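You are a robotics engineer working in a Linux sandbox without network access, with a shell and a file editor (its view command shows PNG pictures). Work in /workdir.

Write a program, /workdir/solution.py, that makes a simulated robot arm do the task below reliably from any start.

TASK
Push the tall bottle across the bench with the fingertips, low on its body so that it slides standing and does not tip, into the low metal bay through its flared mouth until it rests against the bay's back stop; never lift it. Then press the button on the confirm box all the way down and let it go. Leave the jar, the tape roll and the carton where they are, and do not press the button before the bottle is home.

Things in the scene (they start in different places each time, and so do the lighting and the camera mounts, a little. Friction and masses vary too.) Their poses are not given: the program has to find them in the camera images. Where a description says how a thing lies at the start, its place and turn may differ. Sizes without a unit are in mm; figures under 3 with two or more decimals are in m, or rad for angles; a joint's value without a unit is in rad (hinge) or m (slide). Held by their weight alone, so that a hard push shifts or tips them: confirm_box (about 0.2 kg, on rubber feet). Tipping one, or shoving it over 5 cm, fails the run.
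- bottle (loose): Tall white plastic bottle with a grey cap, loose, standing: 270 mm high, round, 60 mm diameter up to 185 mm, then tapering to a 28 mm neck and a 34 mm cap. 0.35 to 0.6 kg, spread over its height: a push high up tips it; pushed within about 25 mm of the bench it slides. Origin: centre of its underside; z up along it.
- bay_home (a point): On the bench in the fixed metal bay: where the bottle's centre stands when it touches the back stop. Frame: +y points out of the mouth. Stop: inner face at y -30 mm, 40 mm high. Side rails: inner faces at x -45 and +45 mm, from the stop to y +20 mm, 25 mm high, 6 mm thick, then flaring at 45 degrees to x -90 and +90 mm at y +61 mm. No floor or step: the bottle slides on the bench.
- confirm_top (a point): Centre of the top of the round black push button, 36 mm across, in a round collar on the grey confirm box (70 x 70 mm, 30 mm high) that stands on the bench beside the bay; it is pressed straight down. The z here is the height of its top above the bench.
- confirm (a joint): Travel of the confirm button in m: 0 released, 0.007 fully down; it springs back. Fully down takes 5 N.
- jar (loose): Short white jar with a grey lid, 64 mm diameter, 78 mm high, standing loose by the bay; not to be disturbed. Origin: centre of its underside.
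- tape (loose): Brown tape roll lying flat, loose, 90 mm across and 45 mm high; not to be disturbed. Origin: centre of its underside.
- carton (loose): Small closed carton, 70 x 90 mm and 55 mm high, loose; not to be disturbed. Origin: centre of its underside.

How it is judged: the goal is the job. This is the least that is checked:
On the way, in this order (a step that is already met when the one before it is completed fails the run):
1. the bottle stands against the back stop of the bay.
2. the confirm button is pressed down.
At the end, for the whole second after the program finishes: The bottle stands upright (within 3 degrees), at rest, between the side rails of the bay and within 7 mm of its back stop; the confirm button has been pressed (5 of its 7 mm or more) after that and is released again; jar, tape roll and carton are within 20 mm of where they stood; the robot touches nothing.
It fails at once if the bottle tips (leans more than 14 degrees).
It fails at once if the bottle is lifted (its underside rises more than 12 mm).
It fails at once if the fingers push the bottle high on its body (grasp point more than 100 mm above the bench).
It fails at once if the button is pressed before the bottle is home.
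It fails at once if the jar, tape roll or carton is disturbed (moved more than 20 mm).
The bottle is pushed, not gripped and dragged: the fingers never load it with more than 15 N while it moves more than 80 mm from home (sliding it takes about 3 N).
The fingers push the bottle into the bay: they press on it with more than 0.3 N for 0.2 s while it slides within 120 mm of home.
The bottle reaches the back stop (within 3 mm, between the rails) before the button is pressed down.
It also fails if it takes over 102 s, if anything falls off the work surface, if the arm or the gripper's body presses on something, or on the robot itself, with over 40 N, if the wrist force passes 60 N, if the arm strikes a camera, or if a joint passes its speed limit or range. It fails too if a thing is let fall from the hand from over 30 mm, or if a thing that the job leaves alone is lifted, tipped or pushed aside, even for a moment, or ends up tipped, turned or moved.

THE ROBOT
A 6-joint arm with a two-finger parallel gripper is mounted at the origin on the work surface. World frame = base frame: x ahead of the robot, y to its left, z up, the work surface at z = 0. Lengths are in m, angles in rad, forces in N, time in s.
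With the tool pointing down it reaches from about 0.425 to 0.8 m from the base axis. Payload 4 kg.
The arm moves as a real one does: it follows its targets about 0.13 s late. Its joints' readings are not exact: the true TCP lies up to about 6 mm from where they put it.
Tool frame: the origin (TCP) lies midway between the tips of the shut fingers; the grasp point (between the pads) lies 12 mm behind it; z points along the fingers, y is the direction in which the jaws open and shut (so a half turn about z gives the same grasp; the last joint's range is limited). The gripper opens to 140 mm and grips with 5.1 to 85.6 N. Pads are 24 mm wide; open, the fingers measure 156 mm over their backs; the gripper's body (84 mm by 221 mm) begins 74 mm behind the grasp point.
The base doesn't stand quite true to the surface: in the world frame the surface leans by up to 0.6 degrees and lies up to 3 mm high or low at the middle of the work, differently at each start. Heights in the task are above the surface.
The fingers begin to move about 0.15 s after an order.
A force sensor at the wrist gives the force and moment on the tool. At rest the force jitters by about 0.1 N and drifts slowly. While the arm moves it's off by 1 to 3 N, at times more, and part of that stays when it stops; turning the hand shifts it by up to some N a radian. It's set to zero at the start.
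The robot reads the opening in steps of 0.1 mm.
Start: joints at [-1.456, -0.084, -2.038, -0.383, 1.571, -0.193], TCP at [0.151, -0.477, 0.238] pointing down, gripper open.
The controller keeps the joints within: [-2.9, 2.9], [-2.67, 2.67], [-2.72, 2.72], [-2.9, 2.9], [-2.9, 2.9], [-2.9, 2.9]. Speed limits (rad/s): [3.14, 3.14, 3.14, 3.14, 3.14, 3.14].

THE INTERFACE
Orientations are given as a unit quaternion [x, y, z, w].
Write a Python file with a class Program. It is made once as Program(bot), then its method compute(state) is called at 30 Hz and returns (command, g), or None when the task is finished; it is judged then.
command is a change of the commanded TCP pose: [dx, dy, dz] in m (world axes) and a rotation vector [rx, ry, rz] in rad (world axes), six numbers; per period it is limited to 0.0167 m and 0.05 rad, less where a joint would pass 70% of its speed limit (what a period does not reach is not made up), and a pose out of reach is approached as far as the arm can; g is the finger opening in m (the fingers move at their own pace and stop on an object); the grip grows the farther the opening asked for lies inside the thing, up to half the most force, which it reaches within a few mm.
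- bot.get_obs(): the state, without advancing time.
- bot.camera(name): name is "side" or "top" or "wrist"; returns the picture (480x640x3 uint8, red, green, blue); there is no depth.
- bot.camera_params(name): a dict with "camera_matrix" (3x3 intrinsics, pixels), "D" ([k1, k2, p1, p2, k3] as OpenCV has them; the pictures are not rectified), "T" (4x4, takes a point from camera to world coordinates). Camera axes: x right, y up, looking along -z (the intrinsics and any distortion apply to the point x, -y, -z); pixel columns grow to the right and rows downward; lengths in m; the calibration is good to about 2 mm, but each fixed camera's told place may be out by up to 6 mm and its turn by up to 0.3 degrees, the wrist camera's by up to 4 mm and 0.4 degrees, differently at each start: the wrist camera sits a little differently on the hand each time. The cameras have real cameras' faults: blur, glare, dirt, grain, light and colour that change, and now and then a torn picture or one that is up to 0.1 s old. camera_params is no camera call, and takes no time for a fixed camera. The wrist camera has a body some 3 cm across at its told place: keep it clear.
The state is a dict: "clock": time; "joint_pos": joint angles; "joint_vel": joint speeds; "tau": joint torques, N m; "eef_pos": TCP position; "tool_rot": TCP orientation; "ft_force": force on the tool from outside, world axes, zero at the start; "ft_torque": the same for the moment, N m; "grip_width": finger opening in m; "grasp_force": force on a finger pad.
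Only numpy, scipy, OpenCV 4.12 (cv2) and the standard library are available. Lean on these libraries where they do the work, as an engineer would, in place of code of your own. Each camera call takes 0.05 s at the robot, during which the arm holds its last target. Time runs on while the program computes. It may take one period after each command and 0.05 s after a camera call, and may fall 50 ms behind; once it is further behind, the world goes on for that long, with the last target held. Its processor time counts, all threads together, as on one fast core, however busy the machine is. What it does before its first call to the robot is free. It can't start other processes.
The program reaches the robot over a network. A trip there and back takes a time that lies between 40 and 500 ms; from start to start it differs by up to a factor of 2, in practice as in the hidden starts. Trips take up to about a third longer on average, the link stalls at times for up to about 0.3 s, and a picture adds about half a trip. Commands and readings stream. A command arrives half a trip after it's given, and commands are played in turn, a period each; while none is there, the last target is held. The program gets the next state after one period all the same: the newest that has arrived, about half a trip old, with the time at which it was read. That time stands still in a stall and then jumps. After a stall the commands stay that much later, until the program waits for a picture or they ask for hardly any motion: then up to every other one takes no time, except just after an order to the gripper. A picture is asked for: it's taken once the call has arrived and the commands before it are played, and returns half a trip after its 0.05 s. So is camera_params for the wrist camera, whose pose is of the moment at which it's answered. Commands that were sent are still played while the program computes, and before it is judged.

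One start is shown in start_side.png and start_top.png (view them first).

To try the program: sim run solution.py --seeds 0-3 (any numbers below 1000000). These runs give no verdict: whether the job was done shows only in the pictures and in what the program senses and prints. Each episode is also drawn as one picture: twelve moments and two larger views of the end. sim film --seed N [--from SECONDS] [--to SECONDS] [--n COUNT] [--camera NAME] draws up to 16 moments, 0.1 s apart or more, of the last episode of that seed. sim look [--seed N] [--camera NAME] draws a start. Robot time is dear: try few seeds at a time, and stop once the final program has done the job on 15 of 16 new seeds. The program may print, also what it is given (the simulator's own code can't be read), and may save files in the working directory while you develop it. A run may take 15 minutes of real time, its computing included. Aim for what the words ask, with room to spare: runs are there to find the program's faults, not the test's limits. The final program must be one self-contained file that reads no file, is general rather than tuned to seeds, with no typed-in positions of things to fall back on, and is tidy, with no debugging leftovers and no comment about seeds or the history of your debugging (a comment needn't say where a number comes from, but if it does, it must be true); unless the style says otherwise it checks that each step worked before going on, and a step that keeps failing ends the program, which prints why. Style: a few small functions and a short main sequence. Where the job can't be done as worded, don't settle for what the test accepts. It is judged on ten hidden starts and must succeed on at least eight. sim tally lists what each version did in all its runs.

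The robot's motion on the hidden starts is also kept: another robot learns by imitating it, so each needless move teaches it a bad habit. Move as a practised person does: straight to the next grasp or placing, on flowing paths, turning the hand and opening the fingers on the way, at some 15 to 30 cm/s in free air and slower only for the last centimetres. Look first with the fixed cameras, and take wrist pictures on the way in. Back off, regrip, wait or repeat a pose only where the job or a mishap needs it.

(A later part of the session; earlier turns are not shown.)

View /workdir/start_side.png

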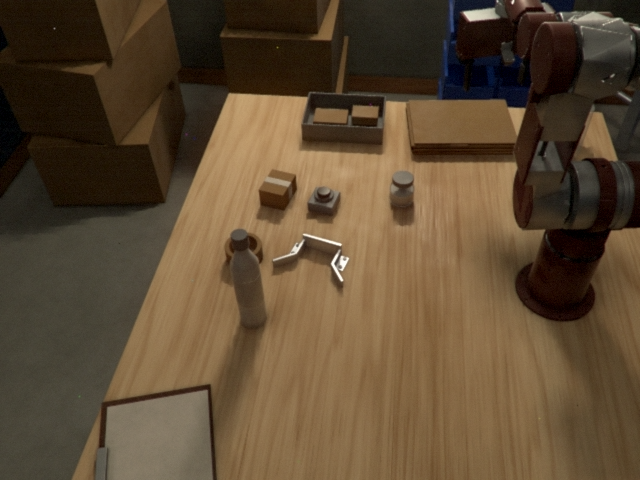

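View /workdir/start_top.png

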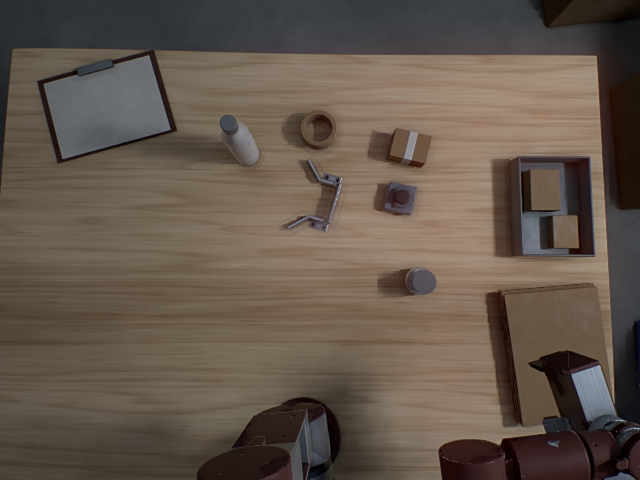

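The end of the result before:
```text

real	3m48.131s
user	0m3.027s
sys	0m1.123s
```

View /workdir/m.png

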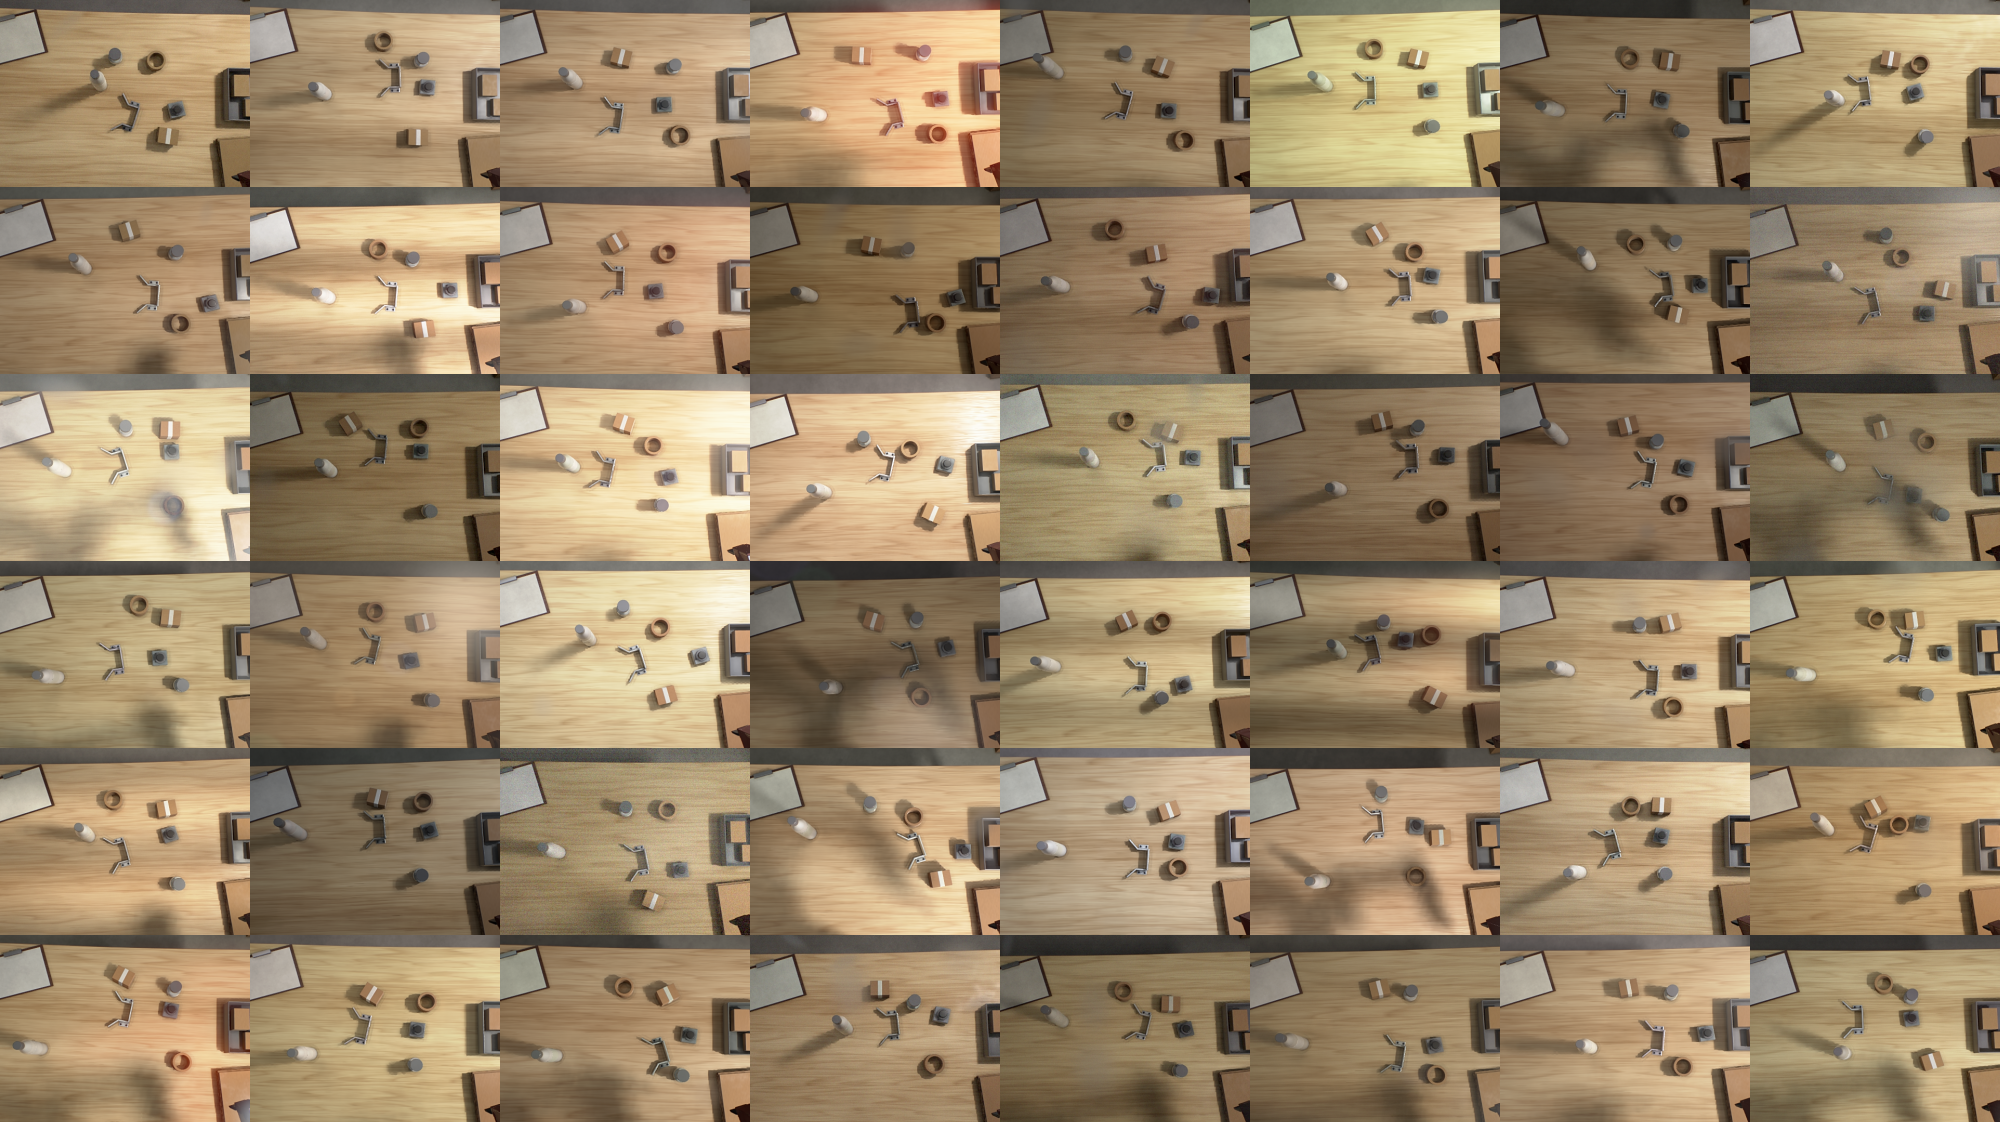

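```bash
cd /workdir; cat > vis.py <<'E'
import cv2, numpy as np
from scipy.optimize import minimize
cv2.setNumThreads(1)

def ring(r, z, n=20):
    a = np.linspace(0, 2*np.pi, n, endpoint=False)
    return np.c_[r*np.cos(a), r*np.sin(a), np.full(n, z)]
def lathe(*profile):
    return np.vstack([ring(r, z) for r, z in profile])/1000
def prism(corners, *zs):
    return np.array([(x, y, z) for x, y in corners for z in zs])/1000
def rect(x0,x1,y0,y1): return [(x0,y0),(x1,y0),(x1,y1),(x0,y1)]
BOTTLE=[lathe((30,0),(30,185),(14,235)), lathe((17,240),(17,270))]
BAY=[prism(rect(-51,51,-38,-30),40)]+[p*[s,1,1] for s in (-1,1) for p in
   (prism(rect(45,51,-30,20),25), prism([(45,20),(49,16),(92,59),(88,63)],25), prism(rect(51,72,-30,14),3))]
BOX=[prism(rect(-35,35,-35,35),0,30), lathe((18,30),(18,55))]
JAR=[lathe((32,0),(32,78))]
STRIPE=[prism(rect(-35,35,-10,10),55)]

class View:
    def __init__(s, img, p):
        s.img=img; s.K=p['camera_matrix']; s.D=p['D']; s.T=p['T']
        s.R=np.diag([1,-1,-1.])@s.T[:3,:3].T
        f=cv2.GaussianBlur(img.astype(np.float32),(0,0),0.7)+4
        c=(f[...,0]+f[...,1]-2*f[...,2])/f.sum(2)
        sm=cv2.resize(c,None,fx=.25,fy=.25,interpolation=cv2.INTER_AREA)
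        bg=cv2.medianBlur(np.clip(sm*300+60,0,255).astype(np.uint8),19).astype(np.float32)
        bg=(cv2.resize(cv2.GaussianBlur(bg,(0,0),1.5),c.shape[::-1])-60)/300
        s.grey=np.clip((bg-c)/(np.maximum(bg,0)+.08),0,.7).astype(np.float32)
        s.lum=np.log(f.sum(2))
    def project(s,P):
        q=(P-s.T[:3,3])@s.R.T
        u=q[:,:2]/q[:,2:]; r2=(u*u).sum(1,keepdims=True)
        return u*(1+s.D[0]*r2+s.D[1]*r2**2+s.D[4]*r2**3)*np.diag(s.K)[:2]+s.K[:2,2]
    def back(s,px,z):
        u=cv2.undistortPoints(np.array(px,float).reshape(1,1,2),s.K,s.D).ravel()
        d=s.R.T@[*u,1]; o=s.T[:3,3]
        return o+d*(z-o[2])/d[2]
def place(p,pose):
    c,s=np.cos(pose[2]),np.sin(pose[2])
    return p@np.array([[c,s,0],[-s,c,0],[0,0,1]])+[pose[0],pose[1],0]
def outline(v,parts,pose): return [v.project(place(p,pose)) for p in parts]
def bounds(polys,m):
    a=np.vstack(polys); return np.floor(a.min(0)).astype(int)-m, np.ceil(a.max(0)).astype(int)+m
def render(polys,lo,hi,k=4):
    w,h=hi-lo; im=np.zeros((h*k,w*k),np.uint8)
    for p in polys:
        cv2.fillConvexPoly(im,cv2.convexHull(np.round(((p-lo+.5)*k-.5)*16).astype(np.int32)),255,cv2.LINE_8,4)
    return cv2.GaussianBlur(cv2.resize(im,(w,h),interpolation=cv2.INTER_AREA).astype(np.float32),(0,0),.9)
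def fit(v,parts,pose,turn):
    lo,hi=bounds(outline(v,parts,pose),7)
    if (lo<0).any() or (hi>[640,480]).any(): return 0,np.array(pose)
    roi=v.grey[lo[1]:hi[1],lo[0]:hi[0]]
    near=cv2.dilate(render(outline(v,parts,pose),lo,hi),np.ones((9,9)))>60
    n=3 if turn else 2
    def full(x): return pose+np.r_[x,0][:3]*[.003,.003,.05]
    def cost(x): return -np.corrcoef(render(outline(v,parts,full(x)),lo,hi)[near],roi[near])[0,1]
    r=minimize(cost,np.zeros(n),method='Nelder-Mead',options=dict(initial_simplex=np.vstack([np.zeros(n),np.eye(n)]),xatol=.08,fatol=1e-3))
    return -r.fun, full(r.x)
def search(v,parts,yaws,step,keep=3):
    out=[]; h=np.vstack(parts)[:,2].mean()
    for x in np.arange(.35+step/2,.95,step):
      for y in np.arange(-.45+step/2,.45,step):
        cell=v.project(np.array([[x,y,h],[x-step/2,y-step/2,h],[x+step/2,y+step/2,h]]))
        reach=int(np.abs(cell[1:]-cell[0]).max())+2
        for yaw in yaws:
            polys=outline(v,parts,(x,y,yaw)); lo,hi=bounds(polys,4)
            a=np.maximum(lo-reach,0); b=np.minimum(hi+reach,[640,480])
            if (b-a<hi-lo).any(): continue
            t=render(polys,lo,hi,2); roi=v.grey[a[1]:b[1],a[0]:b[0]]
            m=cv2.matchTemplate(roi,t,cv2.TM_CCOEFF_NORMED)
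            _,sc,_,loc=cv2.minMaxLoc(m)
            p=v.back(cell[0]+a+loc-lo,h)
            out.append((sc,np.array([p[0],p[1],yaw])))
    out.sort(key=lambda o:-o[0]); res=[]
    for sc,p in out:
        if all(np.linalg.norm(p[:2]-q[:2])>.04 for _,q in res): res.append((sc,p))
        if len(res)==keep: break
    return res
E
cat > tv.py <<'E'
from vis import *
import pickle,glob,time
ds=[pickle.load(open(f,'rb')) for f in sorted(glob.glob('data/cap*'))]
S=[(d['top'],d['top_p']) for d in ds]+[(cv2.imread(f)[...,::-1].copy(),ds[5]['top_p']) for f in sorted(glob.glob('looks/top*'))]
tiles=[];R=[]
for i,(im,p) in enumerate(S):
    t=time.time(); v=View(im,p); s=f'{i:2d} '; big=cv2.resize(im[...,::-1],None,fx=2,fy=2); r={}
    for name,parts,yaws,step in [('bot',BOTTLE,[0],.1),('bay',BAY,np.radians(np.arange(-60,61,6)),.3),('box',BOX,np.radians(np.arange(0,90,15)),.3),('jar',JAR,[0],.15)]:
        c=search(v,parts,yaws,step,2)
        f=sorted([fit(v,parts,q,len(yaws)>1) for _,q in c],key=lambda o:-o[0])
        s+=f'{name} {c[0][0]:.2f}/{c[1][0]:.2f} {f[0][0]:.2f}/{f[1][0]:.2f} {np.round(f[0][1],2)} | '
        r[name]=f[0][1]
        for o in outline(v,parts,f[0][1]): cv2.polylines(big,[cv2.convexHull(np.round((o*2+.5)*16).astype(np.int32))],True,dict(bot=(0,0,255),bay=(255,0,0),box=(0,255,0),jar=(255,0,255))[name],1,cv2.LINE_AA,4)
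    print(s,f'{time.time()-t:.2f}'); tiles.append(big[120:620,240:1040]); R.append(r)
pickle.dump(R,open('R.pkl','wb'))
cv2.imwrite('m.png',np.vstack([np.hstack(tiles[k:k+2]) for k in (2,6,10)]))
E
python3 tv.py
```

View /workdir/m.png

```text
 0 bot 0.89/0.75 0.92/0.73 [0.51 0.17 0.  ] | bay 0.97/0.57 0.96/0.49 [ 0.53 -0.16 -0.31] | box 0.93/0.84 0.95/0.79 [ 0.57 -0.32  0.13] | jar 0.89/0.82 0.92/0.80 [ 0.37 -0.31  0.  ] |  0.64
 1 bot 0.93/0.66 0.93/0.65 [0.52 0.21 0.  ] | bay 0.90/0.56 0.94/0.47 [ 0.66 -0.06 -0.27] | box 0.83/0.82 0.83/0.81 [ 0.73 -0.2   1.12] | jar 0.90/0.77 0.92/0.84 [ 0.72 -0.19  0.  ] |  0.54
 2 bot 0.88/0.66 0.89/0.66 [0.53 0.06 0.  ] | bay 0.84/0.54 0.95/0.45 [ 0.58 -0.19  0.06] | box 0.84/0.82 0.83/0.82 [ 0.72 -0.02  0.23] | jar 0.92/0.81 0.94/0.77 [ 0.71 -0.02  0.  ] |  0.58
 3 bot 0.86/0.67 0.90/0.65 [0.65 0.16 0.  ] | bay 0.96/0.54 0.96/0.44 [ 0.5  -0.13  0.29] | box 0.97/0.86 0.96/0.84 [ 0.5  -0.41 -0.02] | jar 0.94/0.84 0.95/0.81 [ 0.71 -0.21  0.  ] |  0.62
 4 bot 0.90/0.70 0.93/0.61 [0.43 0.32 0.  ] | bay 0.90/0.56 0.96/0.49 [ 0.58 -0.07 -0.26] | box 0.93/0.82 0.95/0.81 [ 0.63 -0.25  1.31] | jar 0.89/0.86 0.89/0.82 [ 0.73 -0.21  0.  ] |  0.61
 5 bot 0.82/0.76 0.84/0.61 [0.51 0.14 0.  ] | bay 0.94/0.54 0.95/0.48 [ 0.51 -0.09 -0.08] | box 0.92/0.79 0.96/0.78 [ 0.57 -0.29  1.47] | jar 0.87/0.86 0.88/0.82 [0.71 0.03 0.  ] |  0.53
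 6 bot 0.94/0.69 0.95/0.57 [0.52 0.14 0.  ] | bay 0.94/0.54 0.96/0.44 [ 0.53 -0.12 -0.14] | box 0.97/0.81 0.95/0.78 [ 0.47 -0.39  1.3 ] | jar 1.00/0.96 nan/0.93 [ 0.35 -0.1   0.  ] |  0.72
 7 bot 0.83/0.81 0.89/0.75 [0.57 0.14 0.  ] | bay 0.93/0.55 0.97/0.47 [ 0.45  0.   -0.17] | box 0.93/0.82 0.95/0.81 [ 0.44 -0.23  0.2 ] | jar 0.90/0.82 0.92/0.78 [ 0.71 -0.06  0.  ] |  0.52
 8 bot 0.91/0.65 0.93/0.63 [0.53 0.29 0.  ] | bay 0.96/0.55 0.96/0.46 [ 0.44 -0.05  0.18] | box 0.92/0.82 0.94/0.80 [ 0.51 -0.33 -0.07] | jar 0.91/0.81 0.91/0.80 [ 0.73 -0.1   0.  ] |  0.53
 9 bot 0.89/0.84 0.94/0.75 [0.46 0.35 0.  ] | bay 0.91/0.54 0.96/0.44 [ 0.5  -0.2  -0.23] | box 0.97/0.83 0.94/0.79 [ 0.47 -0.42  0.2 ] | jar 0.86/0.80 0.94/0.83 [ 0.33 -0.26  0.  ] |  0.54
10 bot 0.86/0.67 0.89/0.60 [0.46 0.27 0.  ] | bay 0.64/0.56 0.79/0.49 [ 0.45 -0.19  0.17] | box 0.83/0.76 0.81/0.76 [ 0.45 -0.35  0.29] | jar 0.84/0.83 0.88/0.85 [0.47 0.28 0.  ] |  0.56
11 bot 0.85/0.70 0.87/0.59 [0.58 0.16 0.  ] | bay 0.86/0.53 0.89/0.45 [ 0.57 -0.1  -0.3 ] | box 0.89/0.75 0.90/0.75 [ 0.58 -0.28  1.34] | jar 0.84/0.80 0.83/0.81 [ 0.68 -0.22  0.  ] |  0.55
12 bot 0.90/0.65 0.85/0.63 [0.62 0.32 0.  ] | bay 0.96/0.52 0.96/0.49 [ 0.47 -0.07 -0.2 ] | box 0.96/0.83 0.95/0.81 [ 0.49 -0.37  1.33] | jar 0.93/0.83 0.93/0.80 [ 0.74 -0.04  0.  ] |  0.57
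13 bot 0.95/0.74 0.94/0.63 [0.61 0.32 0.  ] | bay 0.91/0.59 0.95/0.53 [ 0.56 -0.15 -0.15] | box 0.96/0.84 0.96/0.83 [ 0.5  -0.37  1.28] | jar 0.92/0.85 0.92/0.82 [ 0.69 -0.27  0.  ] |  0.55
14 bot 0.82/0.72 0.80/0.71 [0.61 0.07 0.  ] | bay 0.95/0.55 0.96/0.47 [ 0.46 -0.07 -0.29] | box 0.96/0.81 0.97/0.80 [ 0.49 -0.29  0.25] | jar 0.89/0.86 0.89/0.83 [0.74 0.   0.  ] |  0.47
15 bot 0.93/0.64 0.89/0.59 [0.56 0.19 0.  ] | bay 0.92/0.54 0.95/0.47 [ 0.65 -0.13  0.06] | box 0.92/0.83 0.94/0.81 [ 0.6  -0.3  -0.07] | jar 0.89/0.86 0.88/0.81 [ 0.73 -0.26  0.  ] |  0.51
16 bot 0.91/0.80 0.87/0.74 [0.61 0.19 0.  ] | bay 0.96/0.54 0.97/0.45 [ 0.45  0.   -0.12] | box 0.95/0.85 0.98/0.82 [ 0.52 -0.23  0.04] | jar 0.90/0.87 0.90/0.84 [ 0.69 -0.27  0.  ] |  0.53
17 bot 0.91/0.58 0.89/0.52 [0.46 0.21 0.  ] | bay 0.84/0.56 0.85/0.48 [ 0.47 -0.14  0.27] | box 0.77/0.74 0.75/0.63 [ 0.77 -0.28  1.08] | jar 0.85/0.83 0.87/0.80 [0.46 0.22 0.  ] |  0.67
18 bot 0.85/0.75 0.88/0.69 [0.66 0.28 0.  ] | bay 0.94/0.44 0.96/0.68 [ 0.52 -0.03 -0.25] | box 0.92/0.81 0.96/0.82 [ 0.49 -0.25 -0.06] | jar 0.90/0.84 0.89/0.80 [ 0.75 -0.04  0.  ] |  0.66
19 bot 0.85/0.62 0.80/0.63 [0.6  0.19 0.  ] | bay 0.86/0.57 0.92/0.48 [ 0.58 -0.01  0.06] | box 0.90/0.79 0.91/0.74 [ 0.59 -0.31  0.08] | jar 0.89/0.84 0.86/0.80 [ 0.42 -0.31  0.  ] |  0.59
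20 bot 0.88/0.76 0.91/0.70 [0.48 0.27 0.  ] | bay 0.94/0.56 0.96/0.49 [ 0.52 -0.02 -0.02] | box 0.94/0.83 0.97/0.77 [ 0.54 -0.22  1.39] | jar 0.95/0.86 0.91/0.82 [ 0.4 -0.3  0. ] |  0.57
21 bot 0.88/0.80 0.83/0.69 [0.53 0.13 0.  ] | bay 0.87/0.54 0.93/0.47 [0.58 0.01 0.15] | box 0.94/0.81 0.95/0.77 [ 0.58 -0.24  0.27] | jar 0.94/0.88 0.91/0.85 [ 0.37 -0.28  0.  ] |  0.59
22 bot 0.89/0.65 0.82/0.75 [0.62 0.15 0.  ] | bay 0.86/0.55 0.94/0.46 [ 0.5  -0.17 -0.06] | box 0.96/0.84 0.92/0.82 [ 0.47 -0.45  0.27] | jar 0.89/0.83 0.88/0.78 [ 0.7  -0.28  0.  ] |  0.59
23 bot 0.88/0.72 0.91/0.69 [0.48 0.17 0.  ] | bay 0.90/0.56 0.94/0.49 [ 0.49 -0.11 -0.07] | box 0.90/0.83 0.88/0.81 [ 0.53 -0.4   0.05] | jar 0.88/0.77 0.91/0.75 [ 0.67 -0.22  0.  ] |  0.56
24 bot 0.87/0.76 0.91/0.65 [0.43 0.17 0.  ] | bay 0.93/0.54 0.94/0.45 [ 0.57 -0.01  0.  ] | box 0.90/0.79 0.95/0.69 [ 0.52 -0.19  0.12] | jar 0.92/0.82 0.87/0.78 [ 0.35 -0.28  0.  ] |  0.57
25 bot 0.87/0.64 0.89/0.62 [0.48 0.25 0.  ] | bay 0.91/0.56 0.92/0.48 [ 0.42 -0.21  0.12] | box 0.93/0.82 0.89/0.81 [ 0.49 -0.43  0.31] | jar 0.87/0.84 0.88/0.80 [ 0.71 -0.2   0.  ] |  0.60
26 bot 0.89/0.68 0.86/0.64 [0.53 0.25 0.  ] | bay 0.86/0.55 0.95/0.46 [ 0.49 -0.19 -0.27] | box 0.88/0.85 0.87/0.79 [ 0.5  -0.45  1.46] | jar 0.89/0.79 0.91/0.85 [ 0.38 -0.35  0.  ] |  0.60
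27 bot 0.89/0.65 0.85/0.61 [0.54 0.12 0.  ] | bay 0.87/0.55 0.93/0.46 [ 0.54 -0.18  0.1 ] | box 0.95/0.83 0.96/0.77 [ 0.59 -0.32  1.41] | jar 0.85/0.83 0.88/0.82 [ 0.4  -0.34  0.  ] |  0.62
28 bot 0.92/0.66 0.90/0.55 [0.64 0.12 0.  ] | bay 0.89/0.57 0.94/0.50 [ 0.54 -0.23  0.14] | box 0.94/0.83 0.93/0.80 [ 0.55 -0.4   0.04] | jar 0.90/0.86 0.87/0.84 [ 0.75 -0.28  0.  ] |  0.50
29 bot 0.84/0.78 0.89/0.72 [0.58 0.14 0.  ] | bay 0.90/0.52 0.90/0.46 [ 0.46 -0.03  0.24] | box 0.92/0.82 0.93/0.79 [ 0.41 -0.29 -0.04] | jar 0.89/0.84 0.87/0.84 [ 0.78 -0.09  0.  ] |  0.52
30 bot 0.87/0.70 0.91/0.59 [0.54 0.24 0.  ] | bay 0.94/0.53 0.94/0.42 [ 0.59 -0.01  0.33] | box 0.94/0.84 0.96/0.82 [ 0.65 -0.27  0.05] | jar 0.92/0.87 0.92/0.84 [ 0.75 -0.05  0.  ] |  0.50
31 bot 0.91/0.68 0.96/0.57 [0.54 0.16 0.  ] | bay 0.90/0.54 0.94/0.46 [ 0.66 -0.06 -0.06] | box 0.92/0.79 0.94/0.74 [ 0.65 -0.26 -0.04] | jar 0.92/0.86 0.87/0.82 [ 0.37 -0.3   0.  ] |  0.60
32 bot 0.82/0.77 0.85/0.69 [0.56 0.2  0.  ] | bay 0.91/0.52 0.95/0.44 [ 0.54  0.05 -0.18] | box 0.92/0.71 0.93/0.73 [ 0.53 -0.26  0.26] | jar 0.87/0.86 0.87/0.86 [ 0.39 -0.22  0.  ] |  0.58
33 bot 0.81/0.65 0.85/0.77 [0.45 0.19 0.  ] | bay 0.89/0.55 0.93/0.47 [ 0.58 -0.09 -0.19] | box 0.92/0.79 0.90/0.78 [ 0.59 -0.38  1.32] | jar 0.87/0.81 0.89/0.78 [0.7  0.01 0.  ] |  0.54
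34 bot 0.85/0.82 0.86/0.72 [0.59 0.11 0.  ] | bay 0.85/0.56 0.91/0.49 [ 0.62 -0.2   0.13] | box 0.94/0.83 0.94/0.79 [ 0.62 -0.37 -0.06] | jar 0.95/0.83 0.93/0.79 [ 0.41 -0.27  0.  ] |  0.58
35 bot 0.87/0.64 0.87/0.59 [0.45 0.12 0.  ] | bay 0.88/0.57 0.94/0.48 [ 0.61 -0.21  0.08] | box 0.93/0.84 0.92/0.81 [ 0.64 -0.39 -0.05] | jar 0.90/0.82 0.88/0.77 [ 0.76 -0.24  0.  ] |  0.58
36 bot 0.86/0.70 0.76/0.58 [0.7  0.26 0.  ] | bay 0.90/0.55 0.96/0.41 [ 0.55 -0.15 -0.16] | box 0.96/0.84 0.97/0.83 [ 0.57 -0.34  1.34] | jar 0.90/0.83 0.93/0.82 [ 0.69 -0.19  0.  ] |  0.53
37 bot 0.90/0.76 0.94/0.70 [0.57 0.12 0.  ] | bay 0.85/0.53 0.88/0.46 [ 0.47 -0.09 -0.18] | box 0.89/0.82 0.92/0.75 [ 0.44 -0.23  1.45] | jar 0.86/0.78 0.88/0.74 [ 0.35 -0.35  0.  ] |  0.51
38 bot 0.92/0.77 0.88/0.71 [0.45 0.27 0.  ] | bay 0.94/0.56 0.94/0.47 [0.54 0.   0.19] | box 0.93/0.82 0.98/0.77 [ 0.55 -0.21  0.08] | jar 0.95/0.87 0.90/0.85 [ 0.43 -0.3   0.  ] |  0.52
39 bot 0.92/0.84 0.90/0.79 [0.61 0.22 0.  ] | bay 0.92/0.55 0.93/0.47 [ 0.59 -0.02 -0.2 ] | box 0.95/0.66 0.95/0.66 [ 0.54 -0.21  0.23] | jar 0.93/0.88 0.90/0.86 [ 0.36 -0.3   0.  ] |  0.55
40 bot 0.76/0.66 0.71/0.65 [0.63 0.13 0.  ] | bay 0.93/0.54 0.94/0.46 [ 0.54 -0.1   0.33] | box 0.94/0.80 0.91/0.77 [ 0.57 -0.4   0.3 ] | jar 0.88/0.84 0.86/0.81 [ 0.78 -0.03  0.  ] |  0.61
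41 bot 0.86/0.67 0.91/0.61 [0.41 0.14 0.  ] | bay 0.90/0.53 0.95/0.44 [ 0.56 -0.2   0.29] | box 0.98/0.85 0.97/0.83 [ 0.6  -0.39  0.23] | jar 0.93/0.86 0.92/0.83 [ 0.73 -0.24  0.  ] |  0.58
42 bot 0.87/0.75 0.84/0.74 [0.5  0.29 0.  ] | bay 0.94/0.55 0.93/0.48 [ 0.47 -0.11 -0.03] | box 0.93/0.77 0.92/0.74 [ 0.43 -0.32  0.23] | jar 0.90/0.81 0.91/0.78 [ 0.37 -0.21  0.  ] |  0.58
43 bot 0.77/0.65 0.81/0.59 [0.57 0.12 0.  ] | bay 0.91/0.55 0.94/0.47 [ 0.59 -0.03  0.25] | box 0.88/0.79 0.93/0.78 [ 0.64 -0.19  1.47] | jar 0.88/0.80 0.88/0.76 [ 0.72 -0.08  0.  ] |  0.60
44 bot 0.84/0.64 0.89/0.69 [0.48 0.22 0.  ] | bay 0.86/0.54 0.94/0.45 [ 0.45 -0.17 -0.07] | box 0.93/0.81 0.93/0.82 [ 0.49 -0.35 -0.01] | jar 0.90/0.81 0.91/0.77 [ 0.7  -0.11  0.  ] |  0.56
45 bot 0.86/0.79 0.87/0.68 [0.46 0.26 0.  ] | bay 0.79/0.55 0.93/0.47 [ 0.61 -0.18 -0.17] | box 0.93/0.70 0.93/0.77 [ 0.58 -0.37  0.09] | jar 0.94/0.85 0.90/0.82 [ 0.38 -0.28  0.  ] |  0.55
46 bot 0.78/0.72 0.81/0.65 [0.59 0.13 0.  ] | bay 0.93/0.55 0.93/0.47 [ 0.51 -0.02  0.3 ] | box 0.92/0.70 0.93/0.67 [ 0.6  -0.26  0.31] | jar 0.91/0.87 0.87/0.83 [ 0.37 -0.29  0.  ] |  0.60
47 bot 0.89/0.79 0.88/0.72 [0.59 0.31 0.  ] | bay 0.94/0.58 0.94/0.51 [ 0.63 -0.06  0.1 ] | box 0.96/0.81 0.96/0.78 [ 0.63 -0.3   0.26] | jar 0.94/0.86 0.93/0.82 [ 0.41 -0.26  0.  ] |  0.57
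48 bot 0.87/0.74 0.89/0.71 [0.5  0.26 0.  ] | bay 0.91/0.54 0.88/0.47 [ 0.48 -0.11  0.21] | box 0.92/0.82 0.94/0.82 [ 0.44 -0.31  0.08] | jar 0.90/0.85 0.91/0.81 [ 0.72 -0.05  0.  ] |  0.54
49 bot 0.90/0.65 0.91/0.62 [0.6  0.27 0.  ] | bay 0.93/0.59 0.95/0.52 [ 0.54 -0.23  0.32] | box 0.95/0.82 0.92/0.80 [ 0.53 -0.46  0.03] | jar 0.91/0.84 0.92/0.80 [ 0.74 -0.02  0.  ] |  0.57
50 bot 0.89/0.69 0.84/0.61 [0.51 0.26 0.  ] | bay 0.92/0.54 0.94/0.46 [ 0.48 -0.12 -0.05] | box 0.94/0.81 0.97/0.79 [ 0.57 -0.29  1.42] | jar 0.89/0.87 0.89/0.84 [ 0.74 -0.06  0.  ] |  0.61
51 bot 0.90/0.68 0.89/0.59 [0.38 0.19 0.  ] | bay 0.91/0.57 0.92/0.48 [ 0.65 -0.05  0.12] | box 0.88/0.81 0.92/0.79 [ 0.64 -0.24 -0.07] | jar 0.91/0.86 0.89/0.82 [ 0.79 -0.07  0.  ] |  0.57
52 bot 0.88/0.78 0.89/0.75 [0.41 0.16 0.  ] | bay 0.93/0.55 0.95/0.48 [0.55 0.02 0.29] | box 0.93/0.80 0.96/0.71 [ 0.6  -0.22  1.36] | jar 0.93/0.87 0.93/0.84 [ 0.42 -0.23  0.  ] |  0.58
53 bot 0.92/0.79 0.89/0.68 [0.62 0.18 0.  ] | bay 0.87/0.55 0.94/0.47 [ 0.59 -0.01 -0.25] | box 0.91/0.82 0.93/0.76 [ 0.66 -0.27  1.42] | jar 0.90/0.84 0.90/0.79 [ 0.34 -0.27  0.  ] |  0.64
54 bot 0.81/0.63 0.89/0.64 [0.46 0.35 0.  ] | bay 0.90/0.55 0.93/0.46 [ 0.65 -0.04 -0.18] | box 0.86/0.84 0.87/0.82 [ 0.66 -0.26  1.39] | jar 0.92/0.80 0.89/0.80 [ 0.76 -0.28  0.  ] |  0.53
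55 bot 0.88/0.79 0.87/0.76 [0.44 0.26 0.  ] | bay 0.95/0.55 0.96/0.46 [ 0.56  0.02 -0.2 ] | box 0.92/0.81 0.97/0.78 [ 0.56 -0.25  1.45] | jar 0.93/0.87 0.94/0.84 [ 0.4  -0.23  0.  ] |  0.58
56 bot 0.90/0.66 0.89/0.57 [0.43 0.28 0.  ] | bay 0.90/0.55 0.95/0.48 [ 0.45 -0.21  0.3 ] | box 0.93/0.81 0.94/0.76 [ 0.54 -0.35  1.4 ] | jar 0.93/0.83 0.88/0.82 [ 0.35 -0.3   0.  ] |  0.59
57 bot 0.73/0.68 0.74/0.61 [0.56 0.1  0.  ] | bay 0.94/0.56 0.93/0.47 [ 0.58 -0.12  0.13] | box 0.96/0.73 0.96/0.68 [ 0.64 -0.36  1.35] | jar 0.87/0.84 0.89/0.81 [ 0.69 -0.23  0.  ] |  0.49
58 bot 0.86/0.68 0.88/0.59 [0.59 0.25 0.  ] | bay 0.92/0.55 0.91/0.49 [ 0.59 -0.12 -0.22] | box 0.92/0.63 0.91/0.64 [ 0.57 -0.33  0.26] | jar 0.91/0.84 0.84/0.83 [ 0.37 -0.3   0.  ] |  0.51
59 bot 0.90/0.69 0.89/0.64 [0.49 0.3  0.  ] | bay 0.94/0.55 0.92/0.47 [ 0.44 -0.15 -0.14] | box 0.96/0.85 0.97/0.84 [ 0.49 -0.33  0.2 ] | jar 0.90/0.86 0.91/0.83 [ 0.74 -0.21  0.  ] |  0.54
60 bot 0.82/0.63 0.87/0.57 [0.47 0.12 0.  ] | bay 0.85/0.54 0.89/0.45 [ 0.51 -0.19 -0.07] | box 0.96/0.83 0.96/0.81 [ 0.55 -0.43  0.18] | jar 0.88/0.86 0.87/0.84 [ 0.74 -0.26  0.  ] |  0.56
61 bot 0.85/0.67 0.85/0.62 [0.44 0.09 0.  ] | bay 0.90/0.55 0.95/0.47 [0.61 0.05 0.07] | box 0.91/0.84 0.94/0.79 [ 0.62 -0.22  0.15] | jar 0.90/0.86 0.91/0.83 [ 0.72 -0.21  0.  ] |  0.60
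numpy/lib/_function_base_impl.py:3065: RuntimeWarning: invalid value encountered in divide
  c /= stddev[:, None]
numpy/lib/_function_base_impl.py:3066: RuntimeWarning: invalid value encountered in divide
  c /= stddev[None, :]
```

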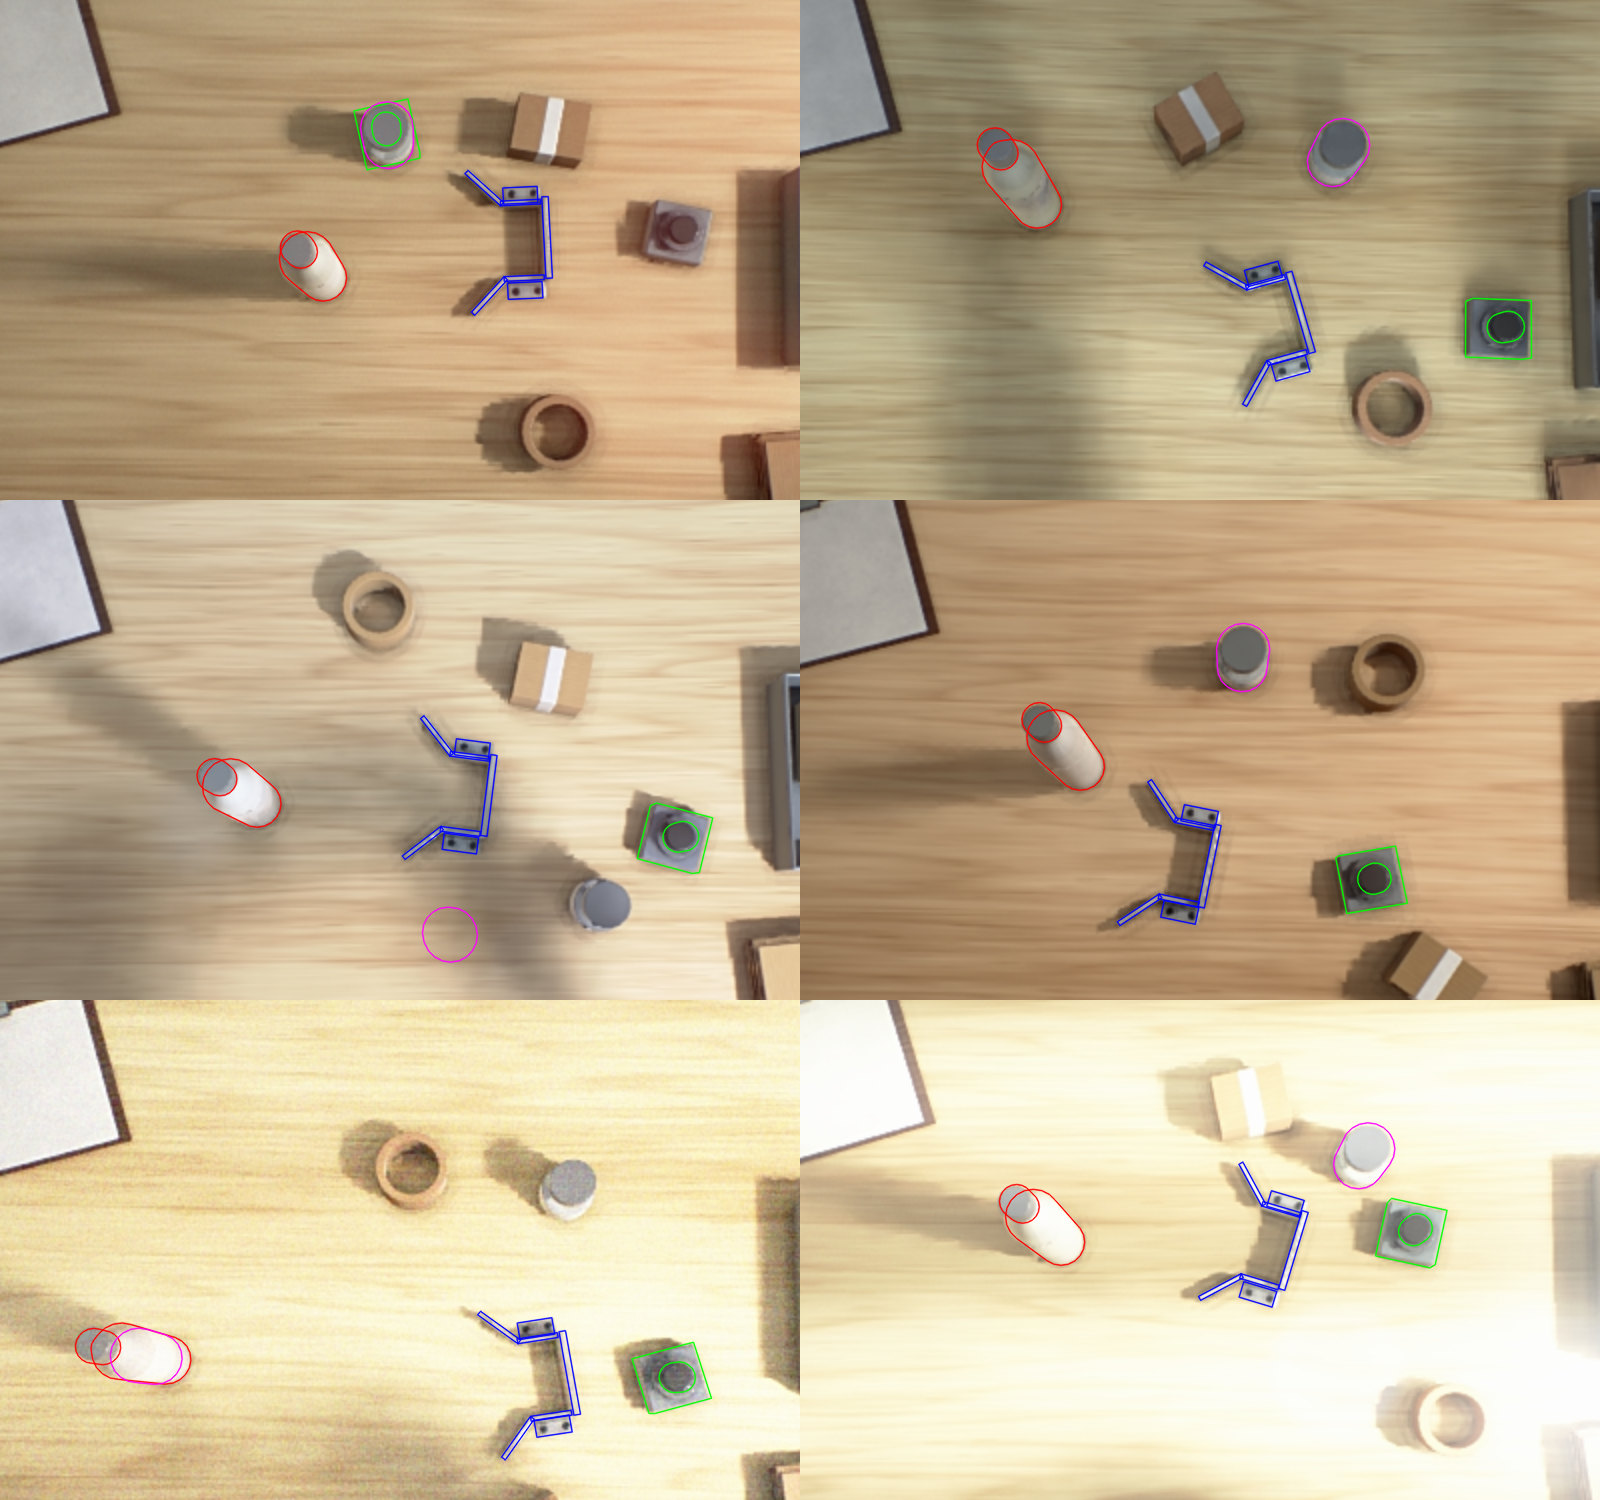

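```bash
cd /workdir; cat > ex.py <<'E'
import numpy as np, pickle
from scipy.spatial.transform import Rotation as Rot, Slerp
def ori(head,tilt): return Rot.from_euler('z',head)*Rot.from_euler('y',-tilt)*Rot.from_euler('x',np.pi)
class Program:
    def __init__(s,bot): s.bot=bot; s.gen=None; s.log=[]; s.pics=[]; s.tag=''
    def compute(s,st):
        s.st=st
        if s.gen is None:
            s.p=st['eef_pos'].copy(); s.r=Rot.from_quat(st['tool_rot']); s.g=.14; s.gen=s.main()
        c=next(s.gen,None)
        s.log.append((st,s.p.copy(),s.r.as_quat(),s.tag))
        if c is None: pickle.dump((s.log,s.pics),open('data/ex1.pkl','wb'))
        return c
    def step(s,p,r):
        c=np.r_[p-s.p,(r*s.r.inv()).as_rotvec()]; s.p=np.array(p); s.r=r; return c,s.g
    def move(s,p,r,T):
        p0=s.p; sl=Slerp([0,1],Rot.concatenate([s.r,r])); n=int(T*30)
        for i in range(1,n+1):
            u=.5-.5*np.cos(np.pi*i/n); yield s.step(p0+(np.array(p)-p0)*u,sl(u))
    def wait(s,n):
        for _ in range(n): yield s.step(s.p,s.r)
    def snap(s,*cs):
        for c in cs: s.pics.append((c,s.bot.camera(c),s.bot.camera_params(c),s.bot.get_obs()))
    def touch(s,tag):
        yield from s.wait(15); f=s.st['ft_force'].copy(); s.tag=tag
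        for i in range(200):
            if s.st['ft_force'][2]-f[2]>3: break
            yield s.step(s.p-[0,0,.008/30],s.r)
        yield from s.wait(15); s.tag=''
    def main(s):
        yield from s.wait(10); s.snap('wrist')
        s.g=.03; h=-1.5; t=np.radians(35)
        yield from s.move([.45,-.25,.34],ori(h,t/2),2)
        yield from s.move([.5,.26,.34],ori(h,t),2.5)
        yield from s.move([.5,.24,.08],ori(h,t),2); yield from s.wait(10); s.snap('wrist')
        yield from s.move([.505,.235,.025],ori(h,t),1); yield from s.wait(10); s.snap('wrist','side','top')
        yield from s.touch('t35')
        yield from s.move([.5,.33,.06],ori(h,t),1)
        yield from s.move([.55,.38,.025],ori(h,0),1.5)
        yield from s.touch('t0')
        yield from s.move([.55,.38,.10],ori(h,0),1); yield from s.wait(10); s.snap('side')
        yield from s.move([.55,.38,.10],ori(0,0),2.5); yield from s.wait(10); s.snap('side','wrist')
E
sim run ex.py --seeds 0; ls pics | tail -3
```

```text
seed 0: stopped at 24.53 s: the force at the wrist passed 60 N (24.53 s)
  peaks (forces smoothed over 0.04 s; joint_speed as a share of its limit): {'wrist_N': 60.24, 'joint_speed': 0.29}
seed 0 drawn, picture: /workdir/pics/film_15_0.png
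1 run
look_7.png
look_8.png
look_9.png
```

View /workdir/pics/film_15_0.png

```bash
cd /workdir; ls data; sim film --seed 0 --from 10 --to 24.5 --n 12 --camera side
```

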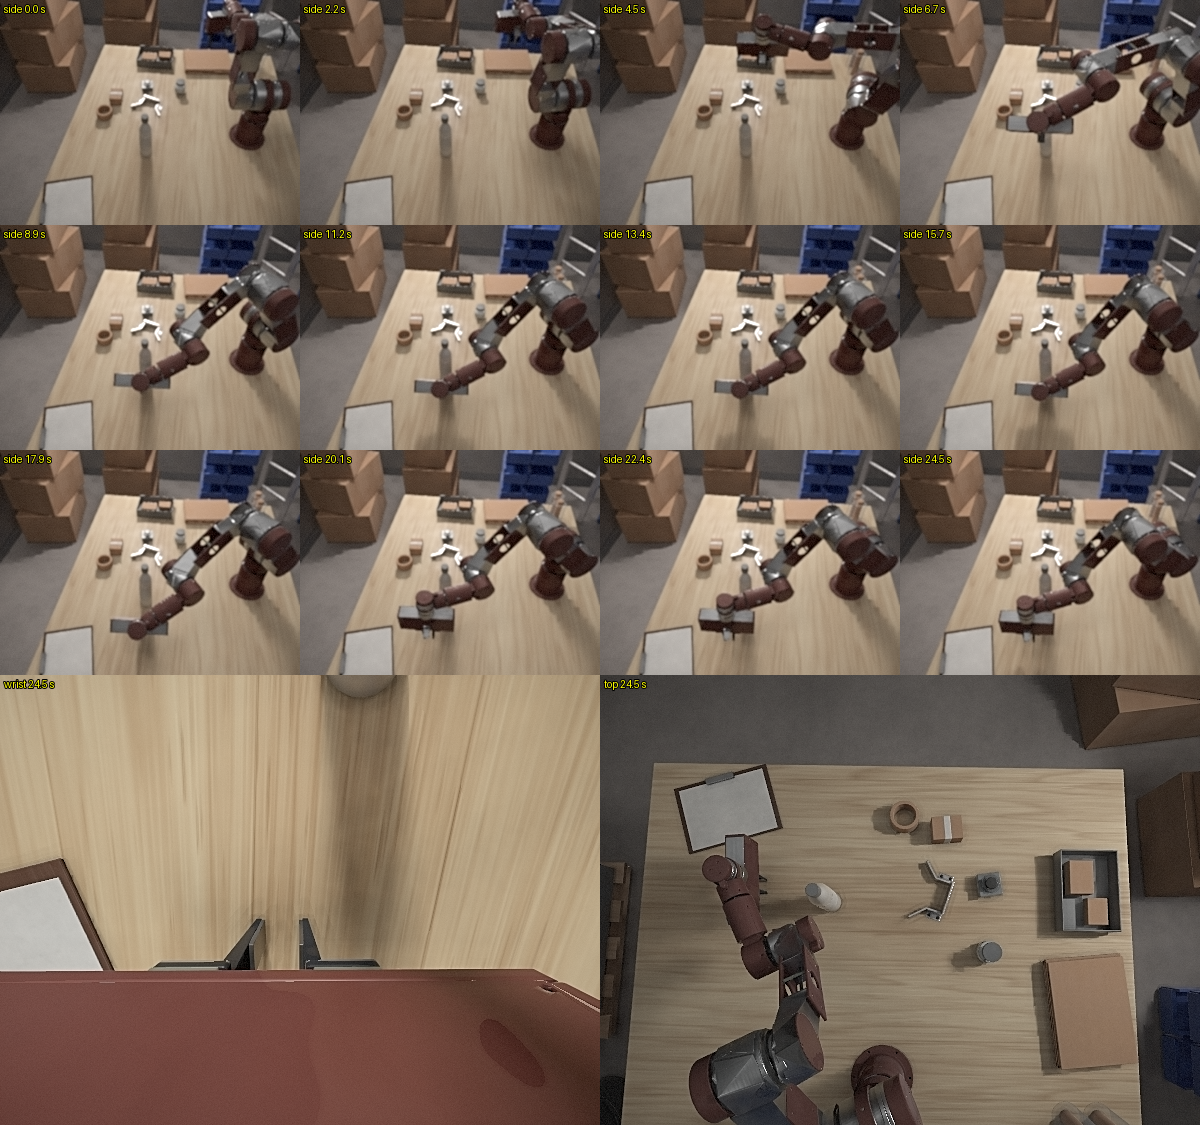

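```text
cap_1799214903811_1358.pkl
cap_1799214924713_1690.pkl
cap_1799214924757_1689.pkl
cap_1799214924877_1684.pkl
cap_1799214925226_1688.pkl
cap_1799214931565_2097.pkl
cap_1799214931633_2094.pkl
cap_1799214933868_2100.pkl
cap_1799214934937_2103.pkl
cap_1799214940684_2429.pkl
cap_1799214941142_2426.pkl
cap_1799214943086_2508.pkl
cap_1799214944685_2512.pkl
cap_1799214948985_2805.pkl
picture: /workdir/pics/part_0_0.png
```

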